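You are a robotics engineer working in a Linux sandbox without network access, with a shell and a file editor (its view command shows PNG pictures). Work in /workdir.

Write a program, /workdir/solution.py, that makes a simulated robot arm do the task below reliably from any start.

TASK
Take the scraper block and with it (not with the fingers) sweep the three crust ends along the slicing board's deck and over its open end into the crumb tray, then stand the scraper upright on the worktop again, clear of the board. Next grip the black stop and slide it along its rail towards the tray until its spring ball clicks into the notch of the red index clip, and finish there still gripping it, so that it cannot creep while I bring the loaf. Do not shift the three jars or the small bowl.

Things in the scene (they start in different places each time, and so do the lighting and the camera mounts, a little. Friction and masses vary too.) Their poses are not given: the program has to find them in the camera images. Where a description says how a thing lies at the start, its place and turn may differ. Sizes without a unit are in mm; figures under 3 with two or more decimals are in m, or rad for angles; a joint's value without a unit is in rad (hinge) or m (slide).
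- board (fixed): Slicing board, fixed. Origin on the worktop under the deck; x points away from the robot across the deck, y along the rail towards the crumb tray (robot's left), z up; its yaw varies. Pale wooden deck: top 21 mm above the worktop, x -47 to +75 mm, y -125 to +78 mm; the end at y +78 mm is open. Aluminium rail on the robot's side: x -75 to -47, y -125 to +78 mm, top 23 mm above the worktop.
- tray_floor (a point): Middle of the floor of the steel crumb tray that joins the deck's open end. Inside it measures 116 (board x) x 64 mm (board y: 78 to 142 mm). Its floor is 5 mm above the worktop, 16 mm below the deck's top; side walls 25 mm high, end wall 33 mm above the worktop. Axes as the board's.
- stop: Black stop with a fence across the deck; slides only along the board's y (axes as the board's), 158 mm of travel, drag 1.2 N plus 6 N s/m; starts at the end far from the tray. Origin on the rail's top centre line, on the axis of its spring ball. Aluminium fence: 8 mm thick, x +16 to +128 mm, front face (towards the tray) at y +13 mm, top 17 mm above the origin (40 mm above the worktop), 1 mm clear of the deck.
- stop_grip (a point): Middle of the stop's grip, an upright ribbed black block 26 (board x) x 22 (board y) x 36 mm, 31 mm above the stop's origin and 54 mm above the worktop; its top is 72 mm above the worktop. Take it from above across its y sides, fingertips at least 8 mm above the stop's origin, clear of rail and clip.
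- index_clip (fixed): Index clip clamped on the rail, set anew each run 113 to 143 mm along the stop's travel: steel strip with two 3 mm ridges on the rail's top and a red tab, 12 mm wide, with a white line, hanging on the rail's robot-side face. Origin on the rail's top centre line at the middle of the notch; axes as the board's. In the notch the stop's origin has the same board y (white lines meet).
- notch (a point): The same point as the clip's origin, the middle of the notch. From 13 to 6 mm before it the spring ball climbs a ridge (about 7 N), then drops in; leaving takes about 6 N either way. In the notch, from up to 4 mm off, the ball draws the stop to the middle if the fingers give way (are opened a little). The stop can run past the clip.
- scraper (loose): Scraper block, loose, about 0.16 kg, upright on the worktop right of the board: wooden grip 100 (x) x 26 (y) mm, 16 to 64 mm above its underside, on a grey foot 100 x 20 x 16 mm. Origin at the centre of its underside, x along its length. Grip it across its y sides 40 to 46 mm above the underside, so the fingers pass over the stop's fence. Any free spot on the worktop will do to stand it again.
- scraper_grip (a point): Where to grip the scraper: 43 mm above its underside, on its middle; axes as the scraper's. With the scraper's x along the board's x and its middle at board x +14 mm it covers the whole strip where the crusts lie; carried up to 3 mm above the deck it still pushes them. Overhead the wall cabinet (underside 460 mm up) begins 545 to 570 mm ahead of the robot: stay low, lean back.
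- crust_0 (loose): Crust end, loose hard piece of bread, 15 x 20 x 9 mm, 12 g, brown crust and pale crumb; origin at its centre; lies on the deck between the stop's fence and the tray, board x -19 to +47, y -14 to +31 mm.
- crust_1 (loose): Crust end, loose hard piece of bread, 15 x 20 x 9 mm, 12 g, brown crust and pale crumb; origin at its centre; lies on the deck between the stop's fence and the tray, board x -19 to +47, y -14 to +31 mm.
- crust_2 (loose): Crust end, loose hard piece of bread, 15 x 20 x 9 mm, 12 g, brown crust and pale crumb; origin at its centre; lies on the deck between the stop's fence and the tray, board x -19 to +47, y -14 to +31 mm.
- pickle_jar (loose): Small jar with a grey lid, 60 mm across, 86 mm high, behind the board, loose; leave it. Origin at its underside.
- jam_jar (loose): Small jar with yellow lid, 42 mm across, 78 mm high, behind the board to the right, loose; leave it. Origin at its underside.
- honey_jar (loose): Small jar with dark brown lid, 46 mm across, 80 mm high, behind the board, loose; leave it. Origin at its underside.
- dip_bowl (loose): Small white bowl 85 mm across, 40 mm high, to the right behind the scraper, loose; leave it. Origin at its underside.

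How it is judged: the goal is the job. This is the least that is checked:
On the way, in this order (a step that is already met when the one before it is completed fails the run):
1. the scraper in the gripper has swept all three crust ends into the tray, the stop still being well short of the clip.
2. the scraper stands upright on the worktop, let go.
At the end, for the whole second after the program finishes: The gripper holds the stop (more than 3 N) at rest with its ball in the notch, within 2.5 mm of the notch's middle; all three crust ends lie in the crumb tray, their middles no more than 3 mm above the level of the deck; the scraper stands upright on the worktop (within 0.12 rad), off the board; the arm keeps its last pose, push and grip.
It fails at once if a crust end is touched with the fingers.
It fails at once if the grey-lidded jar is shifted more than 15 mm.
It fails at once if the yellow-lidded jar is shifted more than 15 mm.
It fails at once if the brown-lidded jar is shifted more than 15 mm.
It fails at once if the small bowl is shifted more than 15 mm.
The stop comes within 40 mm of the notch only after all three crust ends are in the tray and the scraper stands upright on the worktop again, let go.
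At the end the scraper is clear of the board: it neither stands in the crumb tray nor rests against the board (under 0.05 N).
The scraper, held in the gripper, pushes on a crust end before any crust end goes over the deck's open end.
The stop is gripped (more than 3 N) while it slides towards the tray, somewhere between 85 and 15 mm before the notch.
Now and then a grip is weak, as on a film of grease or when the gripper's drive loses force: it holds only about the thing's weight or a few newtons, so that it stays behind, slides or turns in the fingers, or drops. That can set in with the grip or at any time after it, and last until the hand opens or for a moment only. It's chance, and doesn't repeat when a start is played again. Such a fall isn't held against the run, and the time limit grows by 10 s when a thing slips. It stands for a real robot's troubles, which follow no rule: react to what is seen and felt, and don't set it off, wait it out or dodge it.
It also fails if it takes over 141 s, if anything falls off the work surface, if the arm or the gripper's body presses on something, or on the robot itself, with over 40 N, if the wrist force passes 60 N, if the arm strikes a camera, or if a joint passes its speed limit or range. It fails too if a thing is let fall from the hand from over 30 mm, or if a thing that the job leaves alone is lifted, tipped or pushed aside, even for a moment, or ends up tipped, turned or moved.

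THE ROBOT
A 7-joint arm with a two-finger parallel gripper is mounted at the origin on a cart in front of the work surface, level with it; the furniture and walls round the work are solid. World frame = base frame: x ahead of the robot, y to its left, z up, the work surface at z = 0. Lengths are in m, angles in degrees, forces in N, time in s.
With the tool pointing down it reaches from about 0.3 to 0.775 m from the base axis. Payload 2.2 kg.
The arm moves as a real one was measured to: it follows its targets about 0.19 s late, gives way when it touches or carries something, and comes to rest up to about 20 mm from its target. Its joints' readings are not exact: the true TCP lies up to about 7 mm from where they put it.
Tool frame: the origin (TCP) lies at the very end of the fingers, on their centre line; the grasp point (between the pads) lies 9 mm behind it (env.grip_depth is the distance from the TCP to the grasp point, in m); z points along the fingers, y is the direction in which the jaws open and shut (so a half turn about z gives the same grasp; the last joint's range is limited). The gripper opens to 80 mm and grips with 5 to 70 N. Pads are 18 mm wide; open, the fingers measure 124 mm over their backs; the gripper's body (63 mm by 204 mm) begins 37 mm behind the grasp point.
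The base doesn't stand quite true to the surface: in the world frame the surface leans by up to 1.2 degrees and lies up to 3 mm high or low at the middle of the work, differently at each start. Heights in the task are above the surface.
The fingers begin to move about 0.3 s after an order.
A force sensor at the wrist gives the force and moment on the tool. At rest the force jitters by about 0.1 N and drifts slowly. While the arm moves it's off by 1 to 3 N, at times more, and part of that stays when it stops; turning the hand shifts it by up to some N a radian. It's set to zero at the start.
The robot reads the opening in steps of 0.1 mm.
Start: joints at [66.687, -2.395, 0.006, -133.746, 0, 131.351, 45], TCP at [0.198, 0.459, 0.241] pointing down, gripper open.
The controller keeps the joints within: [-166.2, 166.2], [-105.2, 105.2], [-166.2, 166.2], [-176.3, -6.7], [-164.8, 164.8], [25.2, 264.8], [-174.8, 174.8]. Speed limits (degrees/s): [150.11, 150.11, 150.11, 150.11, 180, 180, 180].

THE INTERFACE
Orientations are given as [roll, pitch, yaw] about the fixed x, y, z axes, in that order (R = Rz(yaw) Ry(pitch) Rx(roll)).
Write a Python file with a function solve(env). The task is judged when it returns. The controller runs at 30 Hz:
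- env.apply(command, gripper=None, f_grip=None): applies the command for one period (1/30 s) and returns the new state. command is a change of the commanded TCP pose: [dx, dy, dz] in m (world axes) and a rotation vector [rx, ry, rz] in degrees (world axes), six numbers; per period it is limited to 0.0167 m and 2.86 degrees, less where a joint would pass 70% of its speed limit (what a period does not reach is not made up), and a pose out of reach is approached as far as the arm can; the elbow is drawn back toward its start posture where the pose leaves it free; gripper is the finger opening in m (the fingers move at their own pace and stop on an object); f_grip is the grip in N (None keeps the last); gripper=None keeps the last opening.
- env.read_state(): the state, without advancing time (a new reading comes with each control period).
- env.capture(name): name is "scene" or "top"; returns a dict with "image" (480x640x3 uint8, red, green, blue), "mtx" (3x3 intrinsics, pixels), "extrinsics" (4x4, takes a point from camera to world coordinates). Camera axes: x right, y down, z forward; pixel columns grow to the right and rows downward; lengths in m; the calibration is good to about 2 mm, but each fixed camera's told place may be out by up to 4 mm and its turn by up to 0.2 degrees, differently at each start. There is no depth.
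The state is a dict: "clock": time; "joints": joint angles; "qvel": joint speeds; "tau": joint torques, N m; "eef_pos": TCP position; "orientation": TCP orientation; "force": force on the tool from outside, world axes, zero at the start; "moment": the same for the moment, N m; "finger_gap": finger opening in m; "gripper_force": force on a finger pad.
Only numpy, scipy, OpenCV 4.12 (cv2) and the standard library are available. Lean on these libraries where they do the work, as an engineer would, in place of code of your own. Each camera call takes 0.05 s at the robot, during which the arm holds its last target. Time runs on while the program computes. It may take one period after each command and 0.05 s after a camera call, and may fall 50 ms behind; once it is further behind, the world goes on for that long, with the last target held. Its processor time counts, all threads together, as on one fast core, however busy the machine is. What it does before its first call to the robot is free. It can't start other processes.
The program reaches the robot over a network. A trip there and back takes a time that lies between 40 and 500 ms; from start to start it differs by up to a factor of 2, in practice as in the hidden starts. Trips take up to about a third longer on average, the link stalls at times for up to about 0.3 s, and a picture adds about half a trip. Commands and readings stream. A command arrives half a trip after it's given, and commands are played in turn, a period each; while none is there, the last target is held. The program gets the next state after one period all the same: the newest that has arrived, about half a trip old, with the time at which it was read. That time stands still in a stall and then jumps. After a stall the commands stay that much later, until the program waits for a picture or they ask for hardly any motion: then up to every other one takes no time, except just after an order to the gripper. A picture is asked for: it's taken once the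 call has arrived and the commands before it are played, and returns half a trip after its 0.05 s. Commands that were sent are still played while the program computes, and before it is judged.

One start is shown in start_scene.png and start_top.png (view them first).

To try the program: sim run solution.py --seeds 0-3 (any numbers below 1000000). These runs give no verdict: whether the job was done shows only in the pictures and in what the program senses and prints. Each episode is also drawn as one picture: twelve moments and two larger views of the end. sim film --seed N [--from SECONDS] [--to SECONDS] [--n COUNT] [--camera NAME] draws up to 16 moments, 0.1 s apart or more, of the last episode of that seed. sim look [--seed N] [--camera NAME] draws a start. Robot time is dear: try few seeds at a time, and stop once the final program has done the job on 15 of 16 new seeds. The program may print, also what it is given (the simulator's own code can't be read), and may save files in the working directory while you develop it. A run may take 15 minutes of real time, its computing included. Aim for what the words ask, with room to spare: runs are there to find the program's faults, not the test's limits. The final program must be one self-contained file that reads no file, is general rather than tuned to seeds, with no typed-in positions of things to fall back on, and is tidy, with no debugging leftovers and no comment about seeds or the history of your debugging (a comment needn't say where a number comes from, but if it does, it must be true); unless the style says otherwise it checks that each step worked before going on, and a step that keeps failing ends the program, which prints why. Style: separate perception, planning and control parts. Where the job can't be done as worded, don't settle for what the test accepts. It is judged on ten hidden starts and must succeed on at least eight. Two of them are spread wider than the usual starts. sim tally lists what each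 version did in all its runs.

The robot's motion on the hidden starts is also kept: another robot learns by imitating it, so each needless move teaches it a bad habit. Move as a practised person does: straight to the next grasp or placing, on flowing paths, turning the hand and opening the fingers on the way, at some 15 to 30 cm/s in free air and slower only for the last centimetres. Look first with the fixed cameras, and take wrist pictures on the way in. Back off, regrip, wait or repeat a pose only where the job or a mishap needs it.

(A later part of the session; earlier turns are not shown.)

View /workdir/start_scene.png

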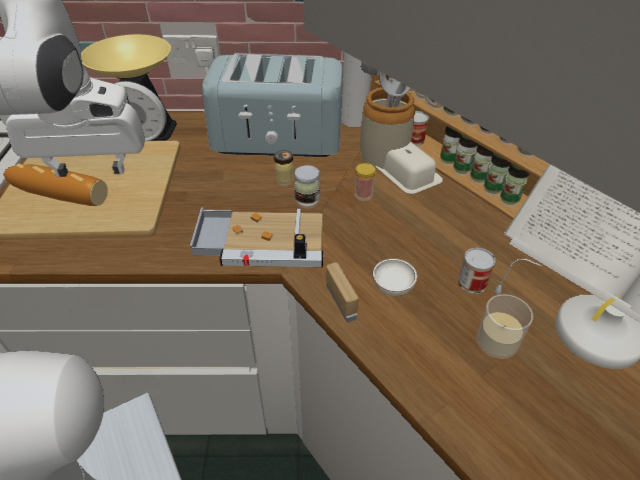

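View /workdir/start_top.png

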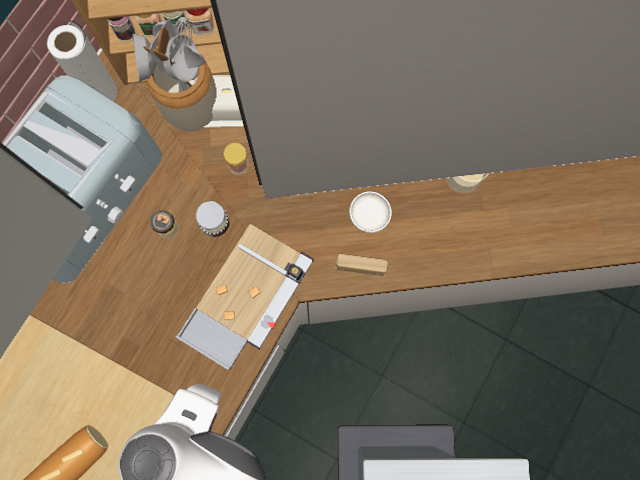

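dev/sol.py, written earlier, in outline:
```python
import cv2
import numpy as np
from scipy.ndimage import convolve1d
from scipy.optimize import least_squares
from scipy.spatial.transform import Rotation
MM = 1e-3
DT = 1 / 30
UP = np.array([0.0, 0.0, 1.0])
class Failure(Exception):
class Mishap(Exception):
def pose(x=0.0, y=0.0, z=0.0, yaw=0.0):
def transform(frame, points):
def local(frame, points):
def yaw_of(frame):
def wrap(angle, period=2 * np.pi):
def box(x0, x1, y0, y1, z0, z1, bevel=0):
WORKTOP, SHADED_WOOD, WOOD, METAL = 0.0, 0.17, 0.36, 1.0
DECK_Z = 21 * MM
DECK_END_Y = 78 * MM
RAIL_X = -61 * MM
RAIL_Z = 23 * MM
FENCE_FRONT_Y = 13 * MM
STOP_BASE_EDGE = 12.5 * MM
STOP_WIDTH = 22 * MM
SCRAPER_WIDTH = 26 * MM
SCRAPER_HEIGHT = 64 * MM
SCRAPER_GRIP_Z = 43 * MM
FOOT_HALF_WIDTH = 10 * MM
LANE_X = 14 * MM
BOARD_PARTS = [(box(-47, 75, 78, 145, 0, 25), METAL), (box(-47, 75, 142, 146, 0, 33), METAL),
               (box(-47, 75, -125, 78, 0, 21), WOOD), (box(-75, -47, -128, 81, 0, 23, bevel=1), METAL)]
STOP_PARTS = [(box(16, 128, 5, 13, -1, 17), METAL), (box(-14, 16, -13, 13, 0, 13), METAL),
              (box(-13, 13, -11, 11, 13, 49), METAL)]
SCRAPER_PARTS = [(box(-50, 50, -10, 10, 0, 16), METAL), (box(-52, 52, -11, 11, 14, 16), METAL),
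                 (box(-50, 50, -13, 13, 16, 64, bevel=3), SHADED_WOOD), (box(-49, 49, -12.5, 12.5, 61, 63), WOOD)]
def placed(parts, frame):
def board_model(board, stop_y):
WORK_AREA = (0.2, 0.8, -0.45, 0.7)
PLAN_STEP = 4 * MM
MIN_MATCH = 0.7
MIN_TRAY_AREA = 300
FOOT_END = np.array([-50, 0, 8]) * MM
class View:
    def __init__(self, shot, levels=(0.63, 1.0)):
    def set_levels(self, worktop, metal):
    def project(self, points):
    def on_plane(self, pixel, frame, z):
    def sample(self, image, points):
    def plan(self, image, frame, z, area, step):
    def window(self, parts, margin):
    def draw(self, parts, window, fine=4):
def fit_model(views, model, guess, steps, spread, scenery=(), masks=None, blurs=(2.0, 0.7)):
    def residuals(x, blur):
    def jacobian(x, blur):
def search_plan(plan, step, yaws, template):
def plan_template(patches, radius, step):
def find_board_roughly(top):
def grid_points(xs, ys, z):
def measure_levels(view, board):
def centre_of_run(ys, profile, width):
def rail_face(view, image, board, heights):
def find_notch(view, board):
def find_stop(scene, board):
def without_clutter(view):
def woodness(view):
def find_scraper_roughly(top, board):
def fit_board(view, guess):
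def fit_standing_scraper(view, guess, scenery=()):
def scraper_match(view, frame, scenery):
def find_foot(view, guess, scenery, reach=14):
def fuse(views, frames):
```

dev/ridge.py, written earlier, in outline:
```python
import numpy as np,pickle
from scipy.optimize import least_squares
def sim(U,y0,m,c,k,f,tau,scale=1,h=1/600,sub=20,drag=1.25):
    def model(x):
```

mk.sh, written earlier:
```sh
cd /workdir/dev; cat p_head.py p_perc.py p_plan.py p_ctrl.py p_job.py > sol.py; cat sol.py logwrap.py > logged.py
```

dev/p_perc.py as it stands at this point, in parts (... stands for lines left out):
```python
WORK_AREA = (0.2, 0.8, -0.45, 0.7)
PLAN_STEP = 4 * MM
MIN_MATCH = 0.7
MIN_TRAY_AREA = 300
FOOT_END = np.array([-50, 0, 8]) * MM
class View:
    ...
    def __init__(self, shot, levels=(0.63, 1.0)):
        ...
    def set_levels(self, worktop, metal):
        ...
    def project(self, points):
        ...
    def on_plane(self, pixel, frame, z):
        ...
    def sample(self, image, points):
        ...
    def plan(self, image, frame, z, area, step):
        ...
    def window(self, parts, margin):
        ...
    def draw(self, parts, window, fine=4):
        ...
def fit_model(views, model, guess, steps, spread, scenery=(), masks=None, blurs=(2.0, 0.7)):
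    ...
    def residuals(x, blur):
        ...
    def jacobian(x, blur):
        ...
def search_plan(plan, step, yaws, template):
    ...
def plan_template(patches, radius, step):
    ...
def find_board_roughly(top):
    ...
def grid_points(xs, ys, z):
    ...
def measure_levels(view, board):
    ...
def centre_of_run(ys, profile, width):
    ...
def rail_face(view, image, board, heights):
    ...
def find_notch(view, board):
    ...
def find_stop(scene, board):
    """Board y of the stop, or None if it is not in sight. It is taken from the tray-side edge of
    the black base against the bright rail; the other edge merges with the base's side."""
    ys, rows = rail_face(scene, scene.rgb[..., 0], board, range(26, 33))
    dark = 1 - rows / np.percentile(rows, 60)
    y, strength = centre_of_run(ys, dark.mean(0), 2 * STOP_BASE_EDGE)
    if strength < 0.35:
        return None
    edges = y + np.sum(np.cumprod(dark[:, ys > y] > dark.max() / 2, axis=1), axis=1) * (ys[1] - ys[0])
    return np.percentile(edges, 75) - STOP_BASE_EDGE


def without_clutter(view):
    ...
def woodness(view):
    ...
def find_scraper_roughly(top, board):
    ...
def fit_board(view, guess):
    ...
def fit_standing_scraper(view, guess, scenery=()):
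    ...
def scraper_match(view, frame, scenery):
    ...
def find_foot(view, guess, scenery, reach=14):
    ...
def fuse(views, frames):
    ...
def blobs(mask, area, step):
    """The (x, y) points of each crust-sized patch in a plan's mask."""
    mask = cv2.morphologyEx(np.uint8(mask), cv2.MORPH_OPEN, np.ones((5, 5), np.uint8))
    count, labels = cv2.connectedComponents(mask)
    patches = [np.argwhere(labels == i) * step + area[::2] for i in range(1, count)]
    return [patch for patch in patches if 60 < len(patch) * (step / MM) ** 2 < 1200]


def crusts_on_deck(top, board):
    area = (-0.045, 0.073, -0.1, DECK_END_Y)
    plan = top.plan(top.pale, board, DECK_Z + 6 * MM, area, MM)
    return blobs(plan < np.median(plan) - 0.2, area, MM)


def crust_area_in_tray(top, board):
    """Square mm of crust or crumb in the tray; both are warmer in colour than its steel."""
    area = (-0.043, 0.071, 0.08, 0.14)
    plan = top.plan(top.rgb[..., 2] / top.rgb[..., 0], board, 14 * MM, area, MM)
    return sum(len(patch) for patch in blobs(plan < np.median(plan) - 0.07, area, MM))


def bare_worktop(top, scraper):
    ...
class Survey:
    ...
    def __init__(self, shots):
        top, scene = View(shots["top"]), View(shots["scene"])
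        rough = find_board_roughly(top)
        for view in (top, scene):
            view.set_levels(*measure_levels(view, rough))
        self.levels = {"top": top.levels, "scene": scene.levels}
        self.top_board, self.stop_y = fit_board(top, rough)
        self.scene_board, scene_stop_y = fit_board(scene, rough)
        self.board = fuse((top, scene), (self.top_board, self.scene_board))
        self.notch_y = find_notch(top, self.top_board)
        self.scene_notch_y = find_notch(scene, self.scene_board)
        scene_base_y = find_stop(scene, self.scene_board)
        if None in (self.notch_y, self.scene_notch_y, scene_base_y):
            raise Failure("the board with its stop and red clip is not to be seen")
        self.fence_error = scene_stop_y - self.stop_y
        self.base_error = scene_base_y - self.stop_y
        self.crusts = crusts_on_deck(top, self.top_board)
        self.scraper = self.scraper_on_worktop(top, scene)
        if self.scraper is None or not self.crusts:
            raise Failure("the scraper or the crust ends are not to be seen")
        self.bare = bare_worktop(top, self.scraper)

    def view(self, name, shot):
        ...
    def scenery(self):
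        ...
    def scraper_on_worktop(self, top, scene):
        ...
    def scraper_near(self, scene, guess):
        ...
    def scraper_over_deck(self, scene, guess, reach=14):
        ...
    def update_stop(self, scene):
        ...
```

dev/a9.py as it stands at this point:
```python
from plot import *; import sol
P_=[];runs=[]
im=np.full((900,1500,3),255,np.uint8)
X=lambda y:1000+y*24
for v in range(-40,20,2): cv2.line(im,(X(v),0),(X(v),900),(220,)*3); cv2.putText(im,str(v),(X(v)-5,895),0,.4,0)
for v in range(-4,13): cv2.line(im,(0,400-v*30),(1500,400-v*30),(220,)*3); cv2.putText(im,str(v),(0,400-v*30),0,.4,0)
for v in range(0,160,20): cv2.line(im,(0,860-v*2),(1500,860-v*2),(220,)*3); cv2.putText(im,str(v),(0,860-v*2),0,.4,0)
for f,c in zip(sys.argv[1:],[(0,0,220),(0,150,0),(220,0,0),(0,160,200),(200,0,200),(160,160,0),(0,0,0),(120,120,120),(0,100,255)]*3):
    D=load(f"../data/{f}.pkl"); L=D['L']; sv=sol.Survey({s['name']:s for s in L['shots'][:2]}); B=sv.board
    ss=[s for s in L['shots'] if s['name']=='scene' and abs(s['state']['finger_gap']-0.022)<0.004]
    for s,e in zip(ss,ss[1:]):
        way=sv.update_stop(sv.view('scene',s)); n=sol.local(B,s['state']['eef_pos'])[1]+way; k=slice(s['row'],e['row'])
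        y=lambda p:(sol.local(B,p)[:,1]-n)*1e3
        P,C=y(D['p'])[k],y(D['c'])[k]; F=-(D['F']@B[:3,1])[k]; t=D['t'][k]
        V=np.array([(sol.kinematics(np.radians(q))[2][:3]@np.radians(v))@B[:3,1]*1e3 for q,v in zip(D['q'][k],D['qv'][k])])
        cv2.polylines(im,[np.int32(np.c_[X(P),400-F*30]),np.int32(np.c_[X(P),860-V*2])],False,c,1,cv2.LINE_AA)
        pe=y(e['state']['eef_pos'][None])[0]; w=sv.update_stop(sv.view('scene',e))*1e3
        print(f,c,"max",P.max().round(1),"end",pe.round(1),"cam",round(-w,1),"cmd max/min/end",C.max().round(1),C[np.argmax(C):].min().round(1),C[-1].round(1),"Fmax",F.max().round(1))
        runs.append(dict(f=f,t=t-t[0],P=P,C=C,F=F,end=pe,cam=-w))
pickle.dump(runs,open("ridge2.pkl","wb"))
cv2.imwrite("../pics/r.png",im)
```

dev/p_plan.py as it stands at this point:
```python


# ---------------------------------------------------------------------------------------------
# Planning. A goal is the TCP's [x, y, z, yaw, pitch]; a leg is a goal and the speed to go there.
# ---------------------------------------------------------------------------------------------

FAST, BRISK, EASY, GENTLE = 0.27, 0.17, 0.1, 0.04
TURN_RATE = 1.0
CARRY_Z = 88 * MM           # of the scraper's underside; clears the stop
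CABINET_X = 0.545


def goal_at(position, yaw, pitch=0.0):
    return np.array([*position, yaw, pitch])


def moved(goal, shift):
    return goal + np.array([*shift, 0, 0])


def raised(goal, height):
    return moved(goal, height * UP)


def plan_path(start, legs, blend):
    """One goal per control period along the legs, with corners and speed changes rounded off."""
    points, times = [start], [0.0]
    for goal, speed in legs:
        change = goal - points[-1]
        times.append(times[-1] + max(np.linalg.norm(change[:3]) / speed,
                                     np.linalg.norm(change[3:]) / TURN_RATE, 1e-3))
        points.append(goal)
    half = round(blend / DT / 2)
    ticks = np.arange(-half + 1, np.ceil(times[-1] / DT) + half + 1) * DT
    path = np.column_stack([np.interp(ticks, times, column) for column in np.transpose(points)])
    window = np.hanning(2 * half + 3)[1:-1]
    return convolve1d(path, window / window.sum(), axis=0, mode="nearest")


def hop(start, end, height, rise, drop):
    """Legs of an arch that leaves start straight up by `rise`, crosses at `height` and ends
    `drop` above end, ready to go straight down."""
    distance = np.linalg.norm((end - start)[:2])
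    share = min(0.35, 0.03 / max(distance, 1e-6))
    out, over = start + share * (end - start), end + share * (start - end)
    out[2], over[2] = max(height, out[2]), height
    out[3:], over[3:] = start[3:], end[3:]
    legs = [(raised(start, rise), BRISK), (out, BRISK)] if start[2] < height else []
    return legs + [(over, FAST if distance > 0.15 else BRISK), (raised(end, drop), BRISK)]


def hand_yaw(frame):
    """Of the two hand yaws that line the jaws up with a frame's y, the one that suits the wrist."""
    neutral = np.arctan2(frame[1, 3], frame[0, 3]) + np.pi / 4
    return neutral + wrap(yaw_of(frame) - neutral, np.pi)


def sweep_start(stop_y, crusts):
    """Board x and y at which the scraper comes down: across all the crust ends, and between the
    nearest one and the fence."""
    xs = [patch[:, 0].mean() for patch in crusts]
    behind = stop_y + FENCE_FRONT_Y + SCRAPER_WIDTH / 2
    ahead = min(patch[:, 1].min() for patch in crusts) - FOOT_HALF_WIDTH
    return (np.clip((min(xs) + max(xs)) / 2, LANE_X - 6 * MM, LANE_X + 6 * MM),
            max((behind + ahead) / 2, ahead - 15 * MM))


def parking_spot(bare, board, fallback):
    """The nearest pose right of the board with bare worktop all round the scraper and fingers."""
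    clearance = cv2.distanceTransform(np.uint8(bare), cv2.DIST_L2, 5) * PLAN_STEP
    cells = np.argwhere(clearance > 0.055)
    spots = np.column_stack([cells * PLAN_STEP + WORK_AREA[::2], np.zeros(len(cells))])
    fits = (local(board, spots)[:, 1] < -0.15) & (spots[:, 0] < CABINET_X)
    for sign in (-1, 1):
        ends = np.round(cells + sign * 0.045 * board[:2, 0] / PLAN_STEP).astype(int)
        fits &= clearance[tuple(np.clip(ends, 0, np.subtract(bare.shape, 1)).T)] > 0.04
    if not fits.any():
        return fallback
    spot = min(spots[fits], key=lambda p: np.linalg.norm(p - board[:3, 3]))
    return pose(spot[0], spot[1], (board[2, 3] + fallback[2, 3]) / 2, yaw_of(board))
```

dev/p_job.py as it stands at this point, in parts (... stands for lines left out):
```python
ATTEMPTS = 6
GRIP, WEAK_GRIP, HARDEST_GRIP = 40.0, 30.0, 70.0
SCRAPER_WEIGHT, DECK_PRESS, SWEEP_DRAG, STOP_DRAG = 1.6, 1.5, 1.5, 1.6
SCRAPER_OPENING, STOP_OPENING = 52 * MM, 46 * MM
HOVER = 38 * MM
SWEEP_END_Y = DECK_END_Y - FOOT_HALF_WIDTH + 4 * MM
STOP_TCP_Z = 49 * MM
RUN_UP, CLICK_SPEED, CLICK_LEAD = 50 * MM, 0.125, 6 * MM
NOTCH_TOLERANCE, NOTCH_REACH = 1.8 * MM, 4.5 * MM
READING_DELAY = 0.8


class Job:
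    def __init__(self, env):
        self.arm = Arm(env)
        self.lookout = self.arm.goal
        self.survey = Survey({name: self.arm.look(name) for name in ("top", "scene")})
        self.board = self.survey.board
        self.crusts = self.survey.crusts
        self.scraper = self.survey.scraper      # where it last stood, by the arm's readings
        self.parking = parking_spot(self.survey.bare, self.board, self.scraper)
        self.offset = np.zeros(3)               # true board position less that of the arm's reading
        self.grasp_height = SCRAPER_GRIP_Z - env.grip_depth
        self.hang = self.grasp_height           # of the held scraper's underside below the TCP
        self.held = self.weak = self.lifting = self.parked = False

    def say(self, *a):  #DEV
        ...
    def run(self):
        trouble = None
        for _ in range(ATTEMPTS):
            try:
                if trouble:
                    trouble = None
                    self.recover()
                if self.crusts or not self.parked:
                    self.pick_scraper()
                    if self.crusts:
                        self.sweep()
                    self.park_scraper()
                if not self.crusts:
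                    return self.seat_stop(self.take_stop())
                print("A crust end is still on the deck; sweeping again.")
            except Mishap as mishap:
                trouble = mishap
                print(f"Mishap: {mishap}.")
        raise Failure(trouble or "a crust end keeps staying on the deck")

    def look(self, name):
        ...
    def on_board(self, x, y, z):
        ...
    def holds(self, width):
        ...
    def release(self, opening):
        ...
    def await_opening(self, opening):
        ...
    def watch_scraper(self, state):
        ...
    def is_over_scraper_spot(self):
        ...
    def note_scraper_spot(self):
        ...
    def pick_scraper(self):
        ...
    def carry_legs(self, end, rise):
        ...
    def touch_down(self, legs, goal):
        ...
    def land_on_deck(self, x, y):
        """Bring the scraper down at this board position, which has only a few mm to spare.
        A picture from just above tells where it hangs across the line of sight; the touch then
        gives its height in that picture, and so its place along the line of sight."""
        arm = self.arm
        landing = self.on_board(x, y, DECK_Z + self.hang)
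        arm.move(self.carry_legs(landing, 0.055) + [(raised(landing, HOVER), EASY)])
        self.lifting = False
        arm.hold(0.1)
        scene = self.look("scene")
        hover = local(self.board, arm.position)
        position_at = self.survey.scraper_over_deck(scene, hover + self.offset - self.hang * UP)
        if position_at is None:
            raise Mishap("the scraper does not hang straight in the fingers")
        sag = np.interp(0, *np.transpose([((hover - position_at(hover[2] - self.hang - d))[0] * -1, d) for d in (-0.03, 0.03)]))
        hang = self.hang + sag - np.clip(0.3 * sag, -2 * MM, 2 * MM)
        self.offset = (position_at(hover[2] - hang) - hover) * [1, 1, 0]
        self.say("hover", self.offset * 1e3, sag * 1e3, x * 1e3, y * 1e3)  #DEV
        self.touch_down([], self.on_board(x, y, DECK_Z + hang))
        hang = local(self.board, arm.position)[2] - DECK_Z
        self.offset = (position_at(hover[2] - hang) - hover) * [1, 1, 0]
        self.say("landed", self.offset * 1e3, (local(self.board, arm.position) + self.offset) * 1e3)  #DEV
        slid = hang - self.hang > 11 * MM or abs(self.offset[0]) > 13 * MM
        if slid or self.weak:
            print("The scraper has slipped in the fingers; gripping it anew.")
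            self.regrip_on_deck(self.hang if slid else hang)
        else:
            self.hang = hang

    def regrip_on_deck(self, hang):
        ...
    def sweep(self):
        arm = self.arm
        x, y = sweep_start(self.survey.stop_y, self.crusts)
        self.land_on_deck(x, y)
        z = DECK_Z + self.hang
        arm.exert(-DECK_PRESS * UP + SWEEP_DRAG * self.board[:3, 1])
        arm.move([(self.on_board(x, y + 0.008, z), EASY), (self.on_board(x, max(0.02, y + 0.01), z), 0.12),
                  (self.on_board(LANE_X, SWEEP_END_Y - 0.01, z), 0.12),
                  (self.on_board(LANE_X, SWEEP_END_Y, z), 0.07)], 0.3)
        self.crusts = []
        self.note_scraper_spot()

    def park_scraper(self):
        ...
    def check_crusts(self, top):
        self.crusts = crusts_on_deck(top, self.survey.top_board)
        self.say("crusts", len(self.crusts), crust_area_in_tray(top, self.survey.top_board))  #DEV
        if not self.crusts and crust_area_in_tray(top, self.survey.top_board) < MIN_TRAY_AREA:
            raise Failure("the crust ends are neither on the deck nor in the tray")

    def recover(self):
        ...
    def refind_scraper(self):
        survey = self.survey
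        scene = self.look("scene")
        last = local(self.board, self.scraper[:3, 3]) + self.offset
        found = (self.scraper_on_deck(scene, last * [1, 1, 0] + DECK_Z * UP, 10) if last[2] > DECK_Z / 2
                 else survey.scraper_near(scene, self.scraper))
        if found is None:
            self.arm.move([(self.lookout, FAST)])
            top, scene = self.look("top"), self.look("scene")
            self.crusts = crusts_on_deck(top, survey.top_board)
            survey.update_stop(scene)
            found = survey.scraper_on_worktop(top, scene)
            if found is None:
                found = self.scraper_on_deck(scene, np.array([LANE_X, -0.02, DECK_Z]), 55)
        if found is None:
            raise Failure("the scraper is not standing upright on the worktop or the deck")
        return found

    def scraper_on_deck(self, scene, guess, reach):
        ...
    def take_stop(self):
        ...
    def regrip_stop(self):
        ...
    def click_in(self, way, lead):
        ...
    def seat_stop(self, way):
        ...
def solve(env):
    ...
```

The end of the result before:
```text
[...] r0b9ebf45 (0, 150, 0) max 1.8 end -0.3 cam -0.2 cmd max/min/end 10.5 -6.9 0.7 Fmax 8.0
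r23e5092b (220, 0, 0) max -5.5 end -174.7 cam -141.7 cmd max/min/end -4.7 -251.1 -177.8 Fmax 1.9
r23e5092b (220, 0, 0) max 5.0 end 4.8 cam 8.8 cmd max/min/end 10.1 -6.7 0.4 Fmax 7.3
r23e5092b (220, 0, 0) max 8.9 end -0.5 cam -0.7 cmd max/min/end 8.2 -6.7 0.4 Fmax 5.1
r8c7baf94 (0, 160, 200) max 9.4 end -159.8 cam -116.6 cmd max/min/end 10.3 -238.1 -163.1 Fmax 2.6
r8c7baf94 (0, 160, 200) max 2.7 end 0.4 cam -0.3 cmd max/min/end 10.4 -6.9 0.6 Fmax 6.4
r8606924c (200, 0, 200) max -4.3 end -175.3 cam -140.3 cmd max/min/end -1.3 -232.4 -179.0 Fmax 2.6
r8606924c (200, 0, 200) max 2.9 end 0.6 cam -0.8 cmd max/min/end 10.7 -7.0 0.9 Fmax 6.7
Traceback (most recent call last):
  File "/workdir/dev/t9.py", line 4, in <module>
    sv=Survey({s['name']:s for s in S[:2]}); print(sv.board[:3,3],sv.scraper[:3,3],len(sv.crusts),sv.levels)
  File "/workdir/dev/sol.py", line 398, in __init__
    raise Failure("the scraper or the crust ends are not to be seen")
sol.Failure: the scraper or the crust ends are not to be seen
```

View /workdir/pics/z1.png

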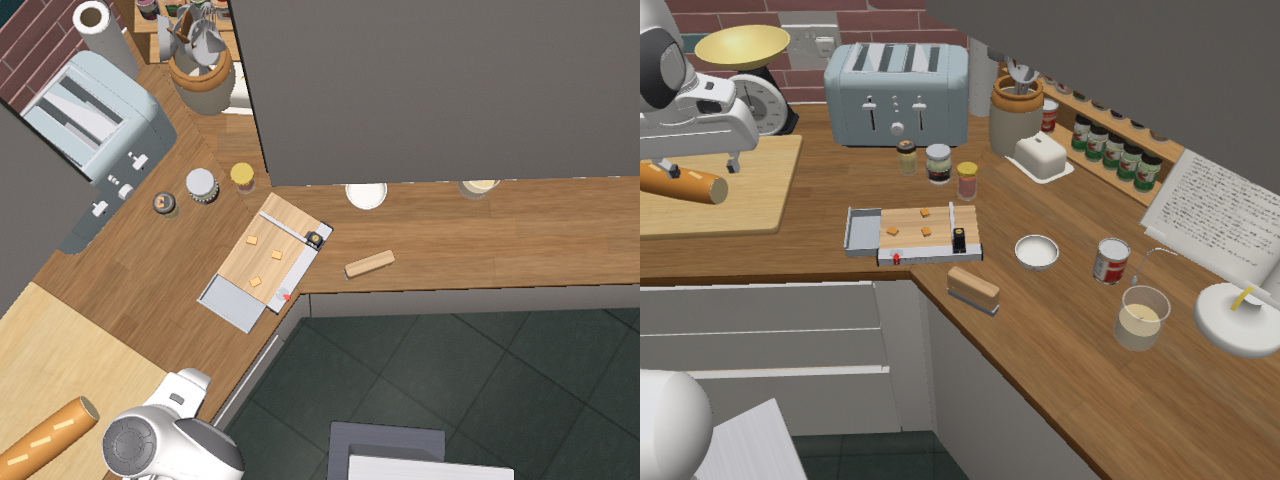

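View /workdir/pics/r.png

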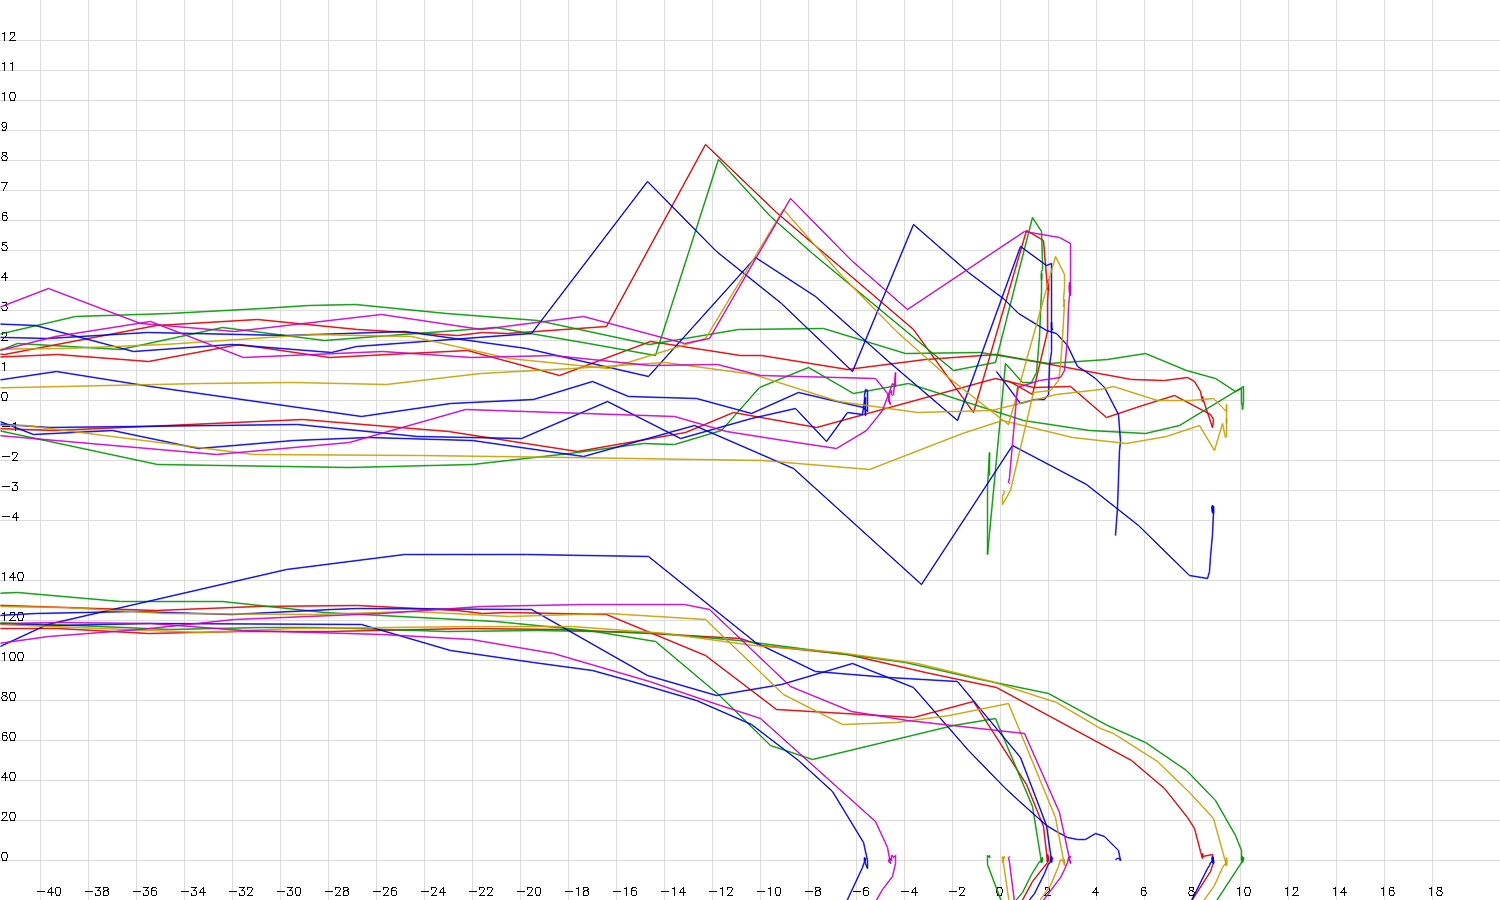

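```bash
cd /workdir/dev; cat > t10.py <<'E'
import sol; from sol import *; import pickle,sys,glob
np.set_printoptions(precision=2,suppress=True,linewidth=150)
out=[]
for f in sorted(glob.glob("../data/*")):
    if f.endswith("npz"): d=np.load(f); S=[dict(name=c,image=d[c+"_image"],mtx=d[c+"_mtx"],extrinsics=d[c+"_ext"]) for c in("top","scene")]
    else: S=pickle.load(open(f,'rb'))['shots']
    top,scene=View(S[0]),View(S[1]); r=find_board_roughly(top)
    for v in(top,scene): v.set_levels(*measure_levels(v,r))
    B,sy=fit_board(top,r); Bs,ss=fit_board(scene,r); area=(-0.045,0.073,-0.06,0.075)
    rgb=cv2.blur(top.plan(top.rgb,B,0.027,area,MM),(7,7)); o=[]
    for a in (rgb[...,1:].sum(2)/2/rgb[...,0],rgb[...,2]/rgb[...,0],rgb[...,2]/rgb[...,1]):
        m=np.median(a[5:-5,5:-5]); o+=list(np.percentile(a[5:-5,5:-5],[2,12])/m)
    print(f[8:17],np.array(o),"top way",round((find_notch(top,B)-sy)*1e3,1),"scene way",round((find_notch(scene,Bs)-find_stop(scene,Bs))*1e3,1), "fence",round((find_notch(scene,Bs)-ss)*1e3,1),"notch",round(find_notch(top,B)*1e3,1),round(find_notch(scene,Bs)*1e3,1))
    if 'r23e5' in f or 'r3320' in f or 'r8606' in f: out.append(np.uint8(top.plan(top.rgb-1,B,0.023,(-0.09,0.08,-0.13,0.09),0.4*MM))[...,::-1])
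cv2.imwrite("../pics/r.png",np.hstack(out))
E
python3 t10.py
```

View /workdir/pics/r.png

```text
g0.npz [0.79 0.98 0.7  0.98 0.8  0.99] top way 134.4 scene way 135.4 fence 135.0 notch 36.7 37.6
g1.npz [0.73 0.98 0.62 0.97 0.76 0.99] top way 118.6 scene way 119.6 fence 118.9 notch 27.4 27.9
g2.npz [0.84 0.98 0.77 0.97 0.86 0.98] top way 123.4 scene way 122.6 fence 123.5 notch 28.4 30.9
g3.npz [0.83 0.98 0.74 0.98 0.82 0.99] top way 127.8 scene way 130.7 fence 129.3 notch 41.9 42.4
g4.npz [0.81 0.98 0.71 0.96 0.79 0.98] top way 123.9 scene way 125.5 fence 124.7 notch 26.3 27.1
g5.npz [0.84 0.98 0.74 0.97 0.81 0.98] top way 121.9 scene way 123.3 fence 122.9 notch 26.7 27.5
g6.npz [0.74 0.98 0.63 0.97 0.76 0.98] top way 97.7 scene way 109.5 fence 98.8 notch 16.9 19.5
g7.npz [0.86 0.98 0.79 0.97 0.85 0.98] top way 111.2 scene way 112.1 fence 111.7 notch 18.6 20.3
g8.npz [0.79 0.98 0.7  0.97 0.81 0.98] top way 114.4 scene way 115.3 fence 114.8 notch 26.3 27.3
r0b9ebf45 [0.8  0.98 0.72 0.98 0.84 0.99] top way 102.5 scene way 104.0 fence 102.8 notch 18.6 18.1
r23e5092b [0.72 0.98 0.59 0.98 0.71 0.99] top way 138.4 scene way 138.7 fence 138.2 notch 43.1 45.1
r2994abfa [0.88 0.98 0.81 0.97 0.88 0.98] top way 126.8 scene way 128.8 fence 128.0 notch 33.6 33.9
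r2e3ef651 [0.73 0.98 0.62 0.97 0.76 0.99] top way 118.6 scene way 119.7 fence 118.9 notch 27.5 27.9
r31d5b37b [0.81 0.98 0.71 0.96 0.79 0.98] top way 124.0 scene way 125.6 fence 124.7 notch 26.3 27.1
r32b0c0e9 [0.86 0.98 0.78 0.97 0.85 0.98] top way 124.9 scene way 125.7 fence 125.0 notch 41.0 41.5
r3320c756 [0.91 0.98 0.85 0.98 0.88 0.98] top way 123.9 scene way 124.5 fence 124.0 notch 41.3 42.6
r4f6c36d5 [0.84 0.98 0.77 0.97 0.86 0.99] top way 123.3 scene way 122.9 fence 123.5 notch 28.4 30.9
r664c7d1e [0.83 0.98 0.74 0.98 0.82 0.99] top way 127.7 scene way 130.7 fence 129.3 notch 42.0 42.4
r8606924c [0.84 0.98 0.77 0.97 0.86 0.98] top way 141.5 scene way 143.7 fence 143.1 notch 42.8 44.1
r8c7baf94 [0.86 0.98 0.78 0.97 0.85 0.98] top way 118.3 scene way 117.4 fence 118.2 notch 22.7 25.1
ra323f307 [0.79 0.98 0.7  0.98 0.8  0.99] top way 134.5 scene way 135.4 fence 134.9 notch 36.7 37.6
rdfea280c [0.84 0.98 0.74 0.97 0.81 0.98] top way 121.9 scene way 123.6 fence 122.6 notch 26.7 27.3
rf385567c [0.8  0.98 0.7  0.97 0.79 0.98] top way 118.7 scene way 118.8 fence 118.8 notch 26.6 28.0
```

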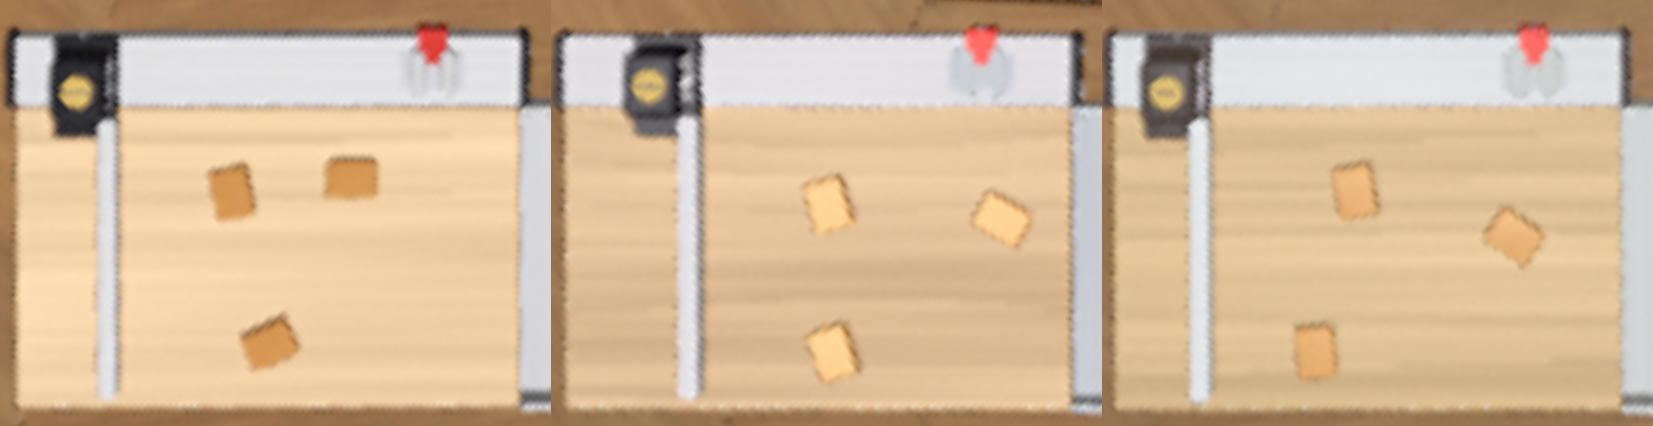

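```bash
cd /workdir/dev; python3 - <<'E'
s=open('p_perc.py').read()
s=s.replace('''    edges = y + np.sum(np.cumprod(dark[:, ys > y] > dark.max() / 2, axis=1), axis=1) * (ys[1] - ys[0])
''','''    past_line = y + 5 * MM
    runs = np.cumprod(dark[:, ys > past_line] > np.percentile(dark, 97) / 2, axis=1).sum(axis=1)
    edges = past_line + runs * (ys[1] - ys[0])
''')
a=s.index("def crusts_on_deck"); b=s.index("def crust_area")
s=s[:a]+'''def crusts_on_deck(view, board):
    """Crust reflects less blue than the deck, even where glare saturates its red."""
    area = (-0.044, 0.072, -0.1, DECK_END_Y - MM)
    red, green, blue = cv2.split(cv2.blur(view.plan(view.rgb, board, DECK_Z + 6 * MM, area, MM), (3, 3)))
    brown = np.any([ratio < 0.935 * np.median(ratio) for ratio in (blue / green, blue / red)], axis=0)
    brown &= green > 0.45 * np.median(green)
    return blobs(cv2.morphologyEx(np.uint8(brown), cv2.MORPH_CLOSE, np.ones((3, 3))), area, MM)


'''+s[b:]
s=s.replace('''        self.crusts = crusts_on_deck(top, self.top_board)
''','''        self.crusts = crusts_on_deck(top, self.top_board)
        if len(self.crusts) < 3:
            self.crusts += crusts_on_deck(scene, self.scene_board)
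''')
open('p_perc.py','w').write(s)
E
sh mk.sh; cat > t11.py <<'E'
import sol; from sol import *; import pickle,sys,glob
np.set_printoptions(precision=0,suppress=True,linewidth=150)
for f in sorted(glob.glob("../data/*")):
    if f.endswith("npz"): d=np.load(f); S=[dict(name=c,image=d[c+"_image"],mtx=d[c+"_mtx"],extrinsics=d[c+"_ext"]) for c in("top","scene")]
    else: S=pickle.load(open(f,'rb'))['shots']
    sv=Survey({s['name']:s for s in S[:2]}); sc=sv.view('scene',S[1])
    print(f[8:17],"top",[len(c) for c in sv.crusts],"scene",[len(c) for c in crusts_on_deck(sc,sv.scene_board)],"later",[[len(c) for c in crusts_on_deck(sv.view('top',s),sv.top_board)] for s in S[2:] if s['name']=='top'],"way",round((sv.notch_y-sv.stop_y)*1e3,1),round((sv.scene_notch_y-find_stop(sc,sv.scene_board))*1e3,1))
E
python3 t11.py; sed -i "s/abs(s\['state'\]\['finger_gap'\]-0.022)<0.004/abs(s['state']['finger_gap']-0.022)<0.003/" a9.py;  python3 a9.py rf385567c r0b9ebf45 r23e5092b r8c7baf94 r8606924c
cat > ridge4.py <<'E'
import ridge; from ridge import *
new=pickle.load(open("ridge2.pkl","rb")); old=pickle.load(open("ridge.pkl","rb"))
runs=[]
for r in new:
    if r['P'][0]>-50: continue
    sh=r['end']+0.8 if abs(r['cam'])<3 else r['end']-r['cam']+0.3
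    runs.append(dict(t=r['t'],P=r['P']-sh,C=r['C']-sh))
runs+=[old[0],old[2],old[4]]; n=len(runs); N=max(len(r['C']) for r in runs)+20
def model(x):
    ridge.RY=[-13.45,-12.95,-12.4,-10-x[6]*.3,-6.3-x[6]*.7,-2-x[6],-0.9,-0.5,2,5,9,12,12.5]
    U=np.column_stack([np.interp(np.arange(N)/30-T,np.arange(len(r['C']))/30,r['C']) for r,T in zip(runs,x[7:7+n])])+x[7+n:7+2*n]
    return sim(U,[r['P'][0] for r in runs],*x[:5],scale=x[5],h=1/300,sub=10)
def res(x):
    Y=model(x); return np.concatenate([(np.interp(r['t'],np.arange(N)/30,Y[:,i])-r['P'])[r['P']>-60] for i,r in enumerate(runs)]+[x[7+n:]])
x=np.r_[4.5,60,0.53,1.85,0.03,1,0.5,[0.5]*n,[0]*n]
for i,r in enumerate(runs):
    Y=model(x); x[7+i]+=r['t'][np.argmax(r['P']>-40)]-np.interp(-40,Y[:np.argmax(Y[:,i]>-30),i],np.arange(N)[:np.argmax(Y[:,i]>-30)]/30)
s=least_squares(res,x,loss='soft_l1',x_scale=np.r_[1,10,.05,.3,.02,.1,1,[.05]*n,[1]*n],jac=lambda x:np.column_stack([(res(x+d)-res(x-d))/2/d.sum() for d in np.diag(np.r_[.2,2,.005,.05,.004,.01,.1,[.005]*n,[.2]*n])]),max_nfev=14); x=s.x; print(x,np.median(np.abs(s.fun)))
Y=model(x); print("max",Y.max(0),np.array([r['P'].max() for r in runs]))
r=runs[1]; rng=np.random.default_rng(0); m=100; u=lambda a:rng.uniform(-a,a,m)
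for d in range(-7,6):
    Y=sim(r['C'][:,None]-r['C'].max()+10+d+u(0.01),r['P'][0]+d-1,x[0]*(1+u(.1)),x[1]*(1+u(.1)),x[2]*(1+u(.06)),x[3]+u(.4),x[4],scale=x[5]*(1+u(.1)),h=1/300,sub=10); y=Y[-1]+0.75
    print("peak cmd rel centre",10.75+d,"short",(y<-4).mean(),"ok",(np.abs(y)<1.5).mean(),"over",(y>4).mean())
E
python3 ridge4.py
```

```text
g0.npz top [389, 395, 397] scene [189, 440, 482] later [] way 134.4 135.2
g1.npz top [408, 385, 395] scene [512, 161, 454, 467, 122] later [] way 118.6 119.6
g2.npz top [399, 378, 388] scene [162, 490, 469, 71] later [] way 123.4 122.6
g3.npz top [386, 393, 387] scene [555, 206, 462, 475, 113, 860] later [] way 127.8 130.7
g4.npz top [404, 416, 442] scene [533, 186, 549, 86, 68] later [] way 123.9 125.5
g5.npz top [388, 406, 409] scene [180, 455, 473, 495, 88] later [] way 121.9 123.3
g6.npz top [416, 396, 413] scene [614, 187, 448, 616, 1115, 155] later [] way 97.7 97.3
g7.npz top [405, 410, 404] scene [556, 189, 571, 117] later [] way 111.2 111.9
g8.npz top [396, 405, 414] scene [560, 188, 560, 519, 1020, 121] later [] way 114.4 115.3
r0b9ebf45 top [385, 375, 386] scene [473, 195, 439, 449, 147, 919] later [[]] way 102.5 104.0
r23e5092b top [385, 387, 398] scene [443, 447, 169, 407, 96] later [[]] way 138.4 138.5
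r2994abfa top [379, 395, 410] scene [465, 187, 488, 553, 1169, 75] later [[]] way 126.8 128.8
r2e3ef651 top [402, 384, 404] scene [518, 163, 455, 463, 122] later [[]] way 118.6 119.6
r31d5b37b top [404, 420, 442] scene [530, 187, 551, 70] later [[]] way 124.0 125.5
r32b0c0e9 top [403, 409, 409] scene [486, 168, 594, 500, 119, 864] later [[]] way 124.9 125.7
r3320c756 top [400, 389, 426] scene [476, 178, 475, 188] later [] way 123.9 124.4
r4f6c36d5 top [399, 375, 385] scene [162, 503, 470, 71] later [[]] way 123.3 122.6
r664c7d1e top [386, 395, 394] scene [557, 205, 467, 477, 111, 854] later [[390]] way 127.7 130.7
r8606924c top [397, 363, 408] scene [457, 170, 464] later [[]] way 141.5 143.5
r8c7baf94 top [399, 401, 402] scene [154, 476, 432, 104] later [[]] way 118.3 117.3
ra323f307 top [397, 390, 395] scene [190, 440, 485] later [[]] way 134.5 135.2
rdfea280c top [393, 402, 407] scene [180, 456, 475, 496, 88] later [[]] way 121.9 123.4
rf385567c top [410, 411, 397] scene [586, 514, 185, 558, 155] later [[]] way 118.7 118.8
rf385567c (0, 0, 220) max 2.2 end -0.2 cam -0.7 cmd max/min/end 11.5 -7.1 1.7 Fmax 8.5
r0b9ebf45 (0, 150, 0) max 2.0 end -0.1 cam -0.2 cmd max/min/end 10.8 -6.7 1.0 Fmax 8.0
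r23e5092b (220, 0, 0) max 10.5 end 10.3 cam 8.8 cmd max/min/end 15.6 -1.2 5.9 Fmax 7.3
r23e5092b (220, 0, 0) max 8.9 end -0.5 cam -0.7 cmd max/min/end 8.2 -6.7 0.4 Fmax 5.1
r8c7baf94 (0, 160, 200) max 2.7 end 0.4 cam -0.3 cmd max/min/end 10.4 -6.9 0.6 Fmax 6.4
r8606924c (200, 0, 200) max 3.1 end 0.7 cam -0.6 cmd max/min/end 10.9 -6.9 1.0 Fmax 6.7
[ 5.09 56.06  0.51  1.83  0.    0.94  0.34  0.51  0.36  0.64  0.41  0.47  0.44  0.63  0.4  -0.45 -0.11  0.98  0.62  0.66 -0.19 -0.43 -0.77] 0.26325204406100433
max [1.56 1.22 8.67 1.15 1.26 9.81 3.51 9.  ] [ 1.58  1.3   8.69  1.47  1.55 10.16  2.36 11.35]
peak cmd rel centre 3.75 short 1.0 ok 0.0 over 0.0
peak cmd rel centre 4.75 short 0.49 ok 0.18 over 0.0
peak cmd rel centre 5.75 short 0.14 ok 0.77 over 0.0
peak cmd rel centre 6.75 short 0.0 ok 0.99 over 0.0
peak cmd rel centre 7.75 short 0.0 ok 1.0 over 0.0
peak cmd rel centre 8.75 short 0.0 ok 1.0 over 0.0
peak cmd rel centre 9.75 short 0.0 ok 1.0 over 0.0
peak cmd rel centre 10.75 short 0.0 ok 1.0 over 0.0
peak cmd rel centre 11.75 short 0.0 ok 1.0 over 0.0
peak cmd rel centre 12.75 short 0.0 ok 1.0 over 0.0
peak cmd rel centre 13.75 short 0.0 ok 1.0 over 0.0
peak cmd rel centre 14.75 short 0.0 ok 0.4 over 0.31
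peak cmd rel centre 15.75 short 0.0 ok 0.0 over 0.98
```

```bash
cd /workdir/dev; python3 - <<'E'
s=open('p_perc.py').read()
s=s.replace('''        if len(self.crusts) < 3:
            self.crusts += crusts_on_deck(scene, self.scene_board)
''','')
s=s.replace('''        if self.scraper is None or not self.crusts:
            raise Failure("the scraper or the crust ends are not to be seen")''','''        if self.scraper is None:
            raise Failure("the scraper is not to be seen")''')
s=s.replace("def crusts_on_deck(view, board):","def crusts_on_deck(top, board):").replace("view.plan(view.rgb, board, DECK_Z","top.plan(top.rgb, board, DECK_Z")
open('p_perc.py','w').write(s)
s=open('p_plan.py').read()
a=s.index("def sweep_start"); b=s.index("def parking_spot")
s=s[:a]+'''def sweep_start(stop_y, crusts):
    """Board x and y at which the scraper comes down: across all the crust ends, and between the
    nearest one and the fence. Unless all three are seen, it starts close to the fence."""
    xs = [patch[:, 0].mean() for patch in crusts] or [LANE_X]
    behind = stop_y + FENCE_FRONT_Y + SCRAPER_WIDTH / 2
    ahead = min([patch[:, 1].min() for patch in crusts] + [DECK_END_Y]) - FOOT_HALF_WIDTH
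    middle = (behind + ahead) / 2
    return (np.clip((min(xs) + max(xs)) / 2, LANE_X - 6 * MM, LANE_X + 6 * MM),
            max(middle, ahead - 15 * MM) if len(crusts) == 3 else min(middle, behind + 8 * MM))


'''+s[b:]
open('p_plan.py','w').write(s)
s=open('p_job.py').read()
s=s.replace("0.125, 6 * MM","0.125, 5.5 * MM")
s=s.replace("self.held = self.weak = self.lifting = self.parked = False","self.held = self.weak = self.lifting = self.swept = self.parked = False")
s=s.replace("if self.crusts or not self.parked:","if not (self.swept and self.parked):").replace("                    if self.crusts:\n","                    if not self.swept:\n").replace("                if not self.crusts:\n                    return","                if self.swept:\n                    return")
s=s.replace("        self.crusts = []\n","        self.swept = True\n")
s=s.replace('''        if not self.crusts and crust_area''','''        self.swept = not self.crusts
        if self.swept and crust_area''')
s=s.replace("            self.crusts = crusts_on_deck(top, survey.top_board)\n","            self.crusts = crusts_on_deck(top, survey.top_board)\n            self.swept = self.swept and not self.crusts\n")
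s=s.replace('''        sag = np.interp(0, *np.transpose([((hover - position_at(hover[2] - self.hang - d))[0] * -1, d) for d in (-0.03, 0.03)]))
''','''        sags = (-0.03, 0.03)
        sag = np.interp(hover[0], [position_at(hover[2] - self.hang - s)[0] for s in sags], sags)
''')
open('p_job.py','w').write(s)
E
sh mk.sh; cd ..; (sim run dev/logged.py --seeds 9; sim run dev/logged.py --seeds 14-22) | sed 's/ err \[.*F /  F/' | grep -v -e drawn -e printed | sed 's/(forces smoothed.*limit)//'
```

```text
seed 9: ran (22.24 s, 0.26 s of it while the program computed)
  peaks : {'wrist_N': 11.14, 'joint_speed': 0.43}
    4.6 gripped  F[-0.4  0.2 -0.6]
    7.7 hover [-0.5  3.8 -0. ] 1.5 20.0 -47.3  F[-0.2 -0.4 -1.6]
    9.1 touch -1.7 -1.6  F[-0.3 -0.2  1.3]
    9.1 landed [-2.3  3.8 -0. ] [ 18.4 -47.7  53.4]  F[-0.3 -0.2  1.3]
    13.5 touch 0.5 -1.5  F[-1.8 -0.1  3. ]
    14.2 crusts 0 815  F[-0.7 -0.1  1.4]
    17.7 stop 124.5 True 95.9  F[-1.1 -0.9  1.2]
    20.7 way 0.4  F[-0.1  0.7  0.1]
    Done: crust ends in the tray, scraper standing, stop held in the notch.
    LOG /workdir/data/r3320c756.pkl
1 run
seed 14: ran (23.75 s, 0.23 s of it while the program computed)
  peaks : {'wrist_N': 9.41, 'joint_speed': 0.27}
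    5.3 gripped  F[ 0.   0.2 -0.8]
    8.7 hover [ 0.2  8.2 -0. ] -0.5 16.5 -50.2  F[ 0.1  0.3 -1.1]
    10.1 touch -0.2 -1.3  F[-0.1 -0.4  1.4]
    10.1 landed [ 0.   8.2 -0. ] [ 16.  -50.8  53.2]  F[-0.1 -0.4  1.4]
    14.8 touch 0.1 -1.3  F[-1.  -0.1  2.4]
    15.8 crusts 0 960  F[-0.3  0.  -0.1]
    18.9 stop 115.6 True 94.8  F[-0.6  0.2 -1.1]
    22.2 way -0.4  F[-0.2  1.9 -1.2]
    Done: crust ends in the tray, scraper standing, stop held in the notch.
    LOG /workdir/data/r1e0cd379.pkl
seed 15: ran (23.77 s, 0.23 s of it while the program computed)
  peaks : {'wrist_N': 8.88, 'joint_speed': 0.44}
    5.5 gripped  F[-0.8 -0.   1.6]
    9.2 hover [-2.2  2.9 -0. ] 8.7 18.0 -34.0  F[ 0.3  0.1 -1.5]
    10.4 touch 0.2 -1.2  F[-0.2 -0.5  1.8]
    10.4 landed [-2.  3. -0.] [ 17.5 -34.5  60.7]  F[-0.2 -0.5  1.8]
    15.1 touch -3.9 -1.6  F[-0.3 -0.6  1.2]
    16.1 crusts 0 489  F[-0.1 -0.   0.3]
    19.0 stop 109.3 True 95.8  F[ 0.5  0.5 -2.3]
    22.2 way 0.5  F[-0.5  0.6  0. ]
    Done: crust ends in the tray, scraper standing, stop held in the notch.
    LOG /workdir/data/raaadf2cd.pkl
seed 16: ran (21.62 s, 0.22 s of it while the program computed)
  peaks : {'wrist_N': 7.45, 'joint_speed': 0.38}
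    4.9 gripped  F[-0.8  0.1  2.5]
    8.2 hover [-0.2  5.5 -0. ] 0.7 8.4 -41.0  F[-0.2 -0.3 -1.6]
    9.5 touch -1.4 -1.3  F[-0.7 -0.3  2.7]
    9.5 landed [-1.7  5.1 -0. ] [  7.  -41.6  52.6]  F[-0.7 -0.3  2.7]
    13.8 touch -0.4 -1.6  F[-0.9 -0.2  1.7]
    14.4 crusts 0 697  F[-0.5  0.1  1.8]
    17.4 stop 99.3 True 96.6  F[-1.5 -1.  -0.1]
    20.2 way 0.7  F[-1.2  0.5  1.4]
    Done: crust ends in the tray, scraper standing, stop held in the notch.
    LOG /workdir/data/r54ce8dde.pkl
seed 17: ran (23.42 s, 0.24 s of it while the program computed)
  peaks : {'wrist_N': 8.78, 'joint_speed': 0.36}
    5.4 gripped  F[-0.3  0.4  0.1]
    8.7 hover [-2.3  4.6 -0. ] 6.7 13.0 -56.4  F[ 0.4  0.4 -1.8]
    10.1 touch 0.6 -1.7  F[-0.6 -0.6  1.8]
    10.1 landed [-1.6  4.8 -0. ] [ 13.3 -57.3  59.6]  F[-0.6 -0.6  1.8]
    14.7 touch -3.4 -1.2  F[-0.9 -0.1  1.4]
    15.8 crusts 0 704  F[-0.1  0.1  0.2]
    18.6 stop 111.4 True 96.2  F[ 0.2  0.8 -1.9]
    21.9 way 1.0  F[-0.8  0.2  1.6]
    Done: crust ends in the tray, scraper standing, stop held in the notch.
    LOG /workdir/data/r565091bb.pkl
seed 18: ran (21.47 s, 0.21 s of it while the program computed)
  peaks : {'wrist_N': 6.87, 'joint_speed': 0.41}
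    4.8 gripped  F[-0.6 -0.8  1.6]
    8.1 hover [-0.3  2.  -0. ] 1.1 8.0 -56.1  F[ 0.1 -0.2 -0.9]
    9.2 touch 1.8 -1.0  F[-0.5 -0.5  2.9]
    9.2 landed [ 1.6  2.5 -0. ] [  9.6 -56.   56.5]  F[-0.5 -0.5  2.9]
    13.5 touch -1.1 -1.3  F[-0.9 -0.5  3.2]
    14.2 crusts 0 864  F[-0.2 -0.2  1.9]
    17.0 stop 118.1 True 95.4  F[ 0.5  0.6 -2.2]
    20.0 way 0.5  F[ 0.6  1.7 -3.3]
    Done: crust ends in the tray, scraper standing, stop held in the notch.
    LOG /workdir/data/r77eec2ef.pkl
seed 19: ran (23.65 s, 0.24 s of it while the program computed)
  peaks : {'wrist_N': 7.84, 'joint_speed': 0.39}
    5.3 gripped  F[-0.2  0.4 -0.1]
    8.8 hover [-2.2  5.4 -0. ] 7.2 8.0 -54.7  F[ 0.   0.2 -1.5]
    10.2 touch 0.2 -1.5  F[-1.  -1.2  3.2]
    10.2 landed [-2.   5.5 -0. ] [  8.4 -55.5  59.5]  F[-1.  -1.2  3.2]
    15.0 touch -2.8 -1.3  F[-1.2 -0.4  1.5]
    16.1 crusts 0 706  F[ 0.   0.2 -0.3]
    18.9 stop 122.2 True 96.0  F[ 0.5  0.8 -2.5]
    22.1 way 0.6  F[ 1.4  2.6 -3.5]
    Done: crust ends in the tray, scraper standing, stop held in the notch.
    LOG /workdir/data/r3952cbbe.pkl
seed 20: ran (20.04 s, 0.2 s of it while the program computed)
  peaks : {'wrist_N': 8.54, 'joint_speed': 0.41}
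    4.3 gripped  F[-0.  -0.1 -0.2]
    7.1 hover [-0.1  2.7 -0. ] 0.4 16.3 -45.4  F[-0.1 -0.  -1.6]
    8.2 touch -0.6 -1.5  F[ 0.2 -0.1  1.2]
    8.2 landed [-0.9  2.6 -0. ] [ 15.1 -46.   53.7]  F[ 0.2 -0.1  1.2]
    12.4 touch 1.3 -1.2  F[-0.6 -0.1  2. ]
    12.9 crusts 0 769  F[-0.7  0.1  1.9]
    15.8 stop 97.7 True 93.6  F[-1.3 -0.4 -0.6]
    18.6 way 0.4  F[-0.2  1.3 -0.9]
    Done: crust ends in the tray, scraper standing, stop held in the notch.
    LOG /workdir/data/ra8607f6b.pkl
seed 21: ran (22.17 s, 0.25 s of it while the program computed)
  peaks : {'wrist_N': 13.21, 'joint_speed': 0.4}
    4.8 gripped  F[-0.   0.3  0.8]
    7.8 hover [ 0.6  5.9 -0. ] -2.0 8.0 -68.2  F[ 0.5  0.3 -0.6]
    9.2 touch -0.5 -1.2  F[0.  0.1 2. ]
    9.2 landed [ 0.1  5.7 -0. ] [  7.8 -68.9  51.8]  F[0.  0.1 2. ]
    13.8 touch 0.9 -0.5  F[-0.8 -0.3  3.5]
    14.6 crusts 0 1001  F[-0.3 -0.2  2.7]
    17.5 stop 141.1 True 96.5  F[-0.1  0.1 -1. ]
    20.7 way 0.6  F[-0.2  0.2 -0.5]
    Done: crust ends in the tray, scraper standing, stop held in the notch.
    LOG /workdir/data/r428826d0.pkl
seed 22: ran (22.49 s, 0.23 s of it while the program computed)
  peaks : {'wrist_N': 6.04, 'joint_speed': 0.44}
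    5.1 gripped  F[-0.3 -0.1  0.9]
    8.4 hover [-1.7  5.9 -0. ] 5.1 8.0 -52.1  F[-0.3  0.1 -2. ]
    9.6 touch -2.4 -1.8  F[-0.3  0.2  3.5]
    9.6 landed [-4.3  5.6 -0. ] [  3.8 -52.5  54.9]  F[-0.3  0.2  3.5]
    14.1 touch -1.6 -1.8  F[-1.  -0.1  1.1]
    14.8 crusts 0 876  F[-0.8 -0.2  2.2]
    17.8 stop 126.6 True 92.5  F[-0.2  0.7 -1.5]
    21.0 way 0.4  F[-1.5  0.1  2.1]
    Done: crust ends in the tray, scraper standing, stop held in the notch.
    LOG /workdir/data/r83686ab4.pkl
9 run
```

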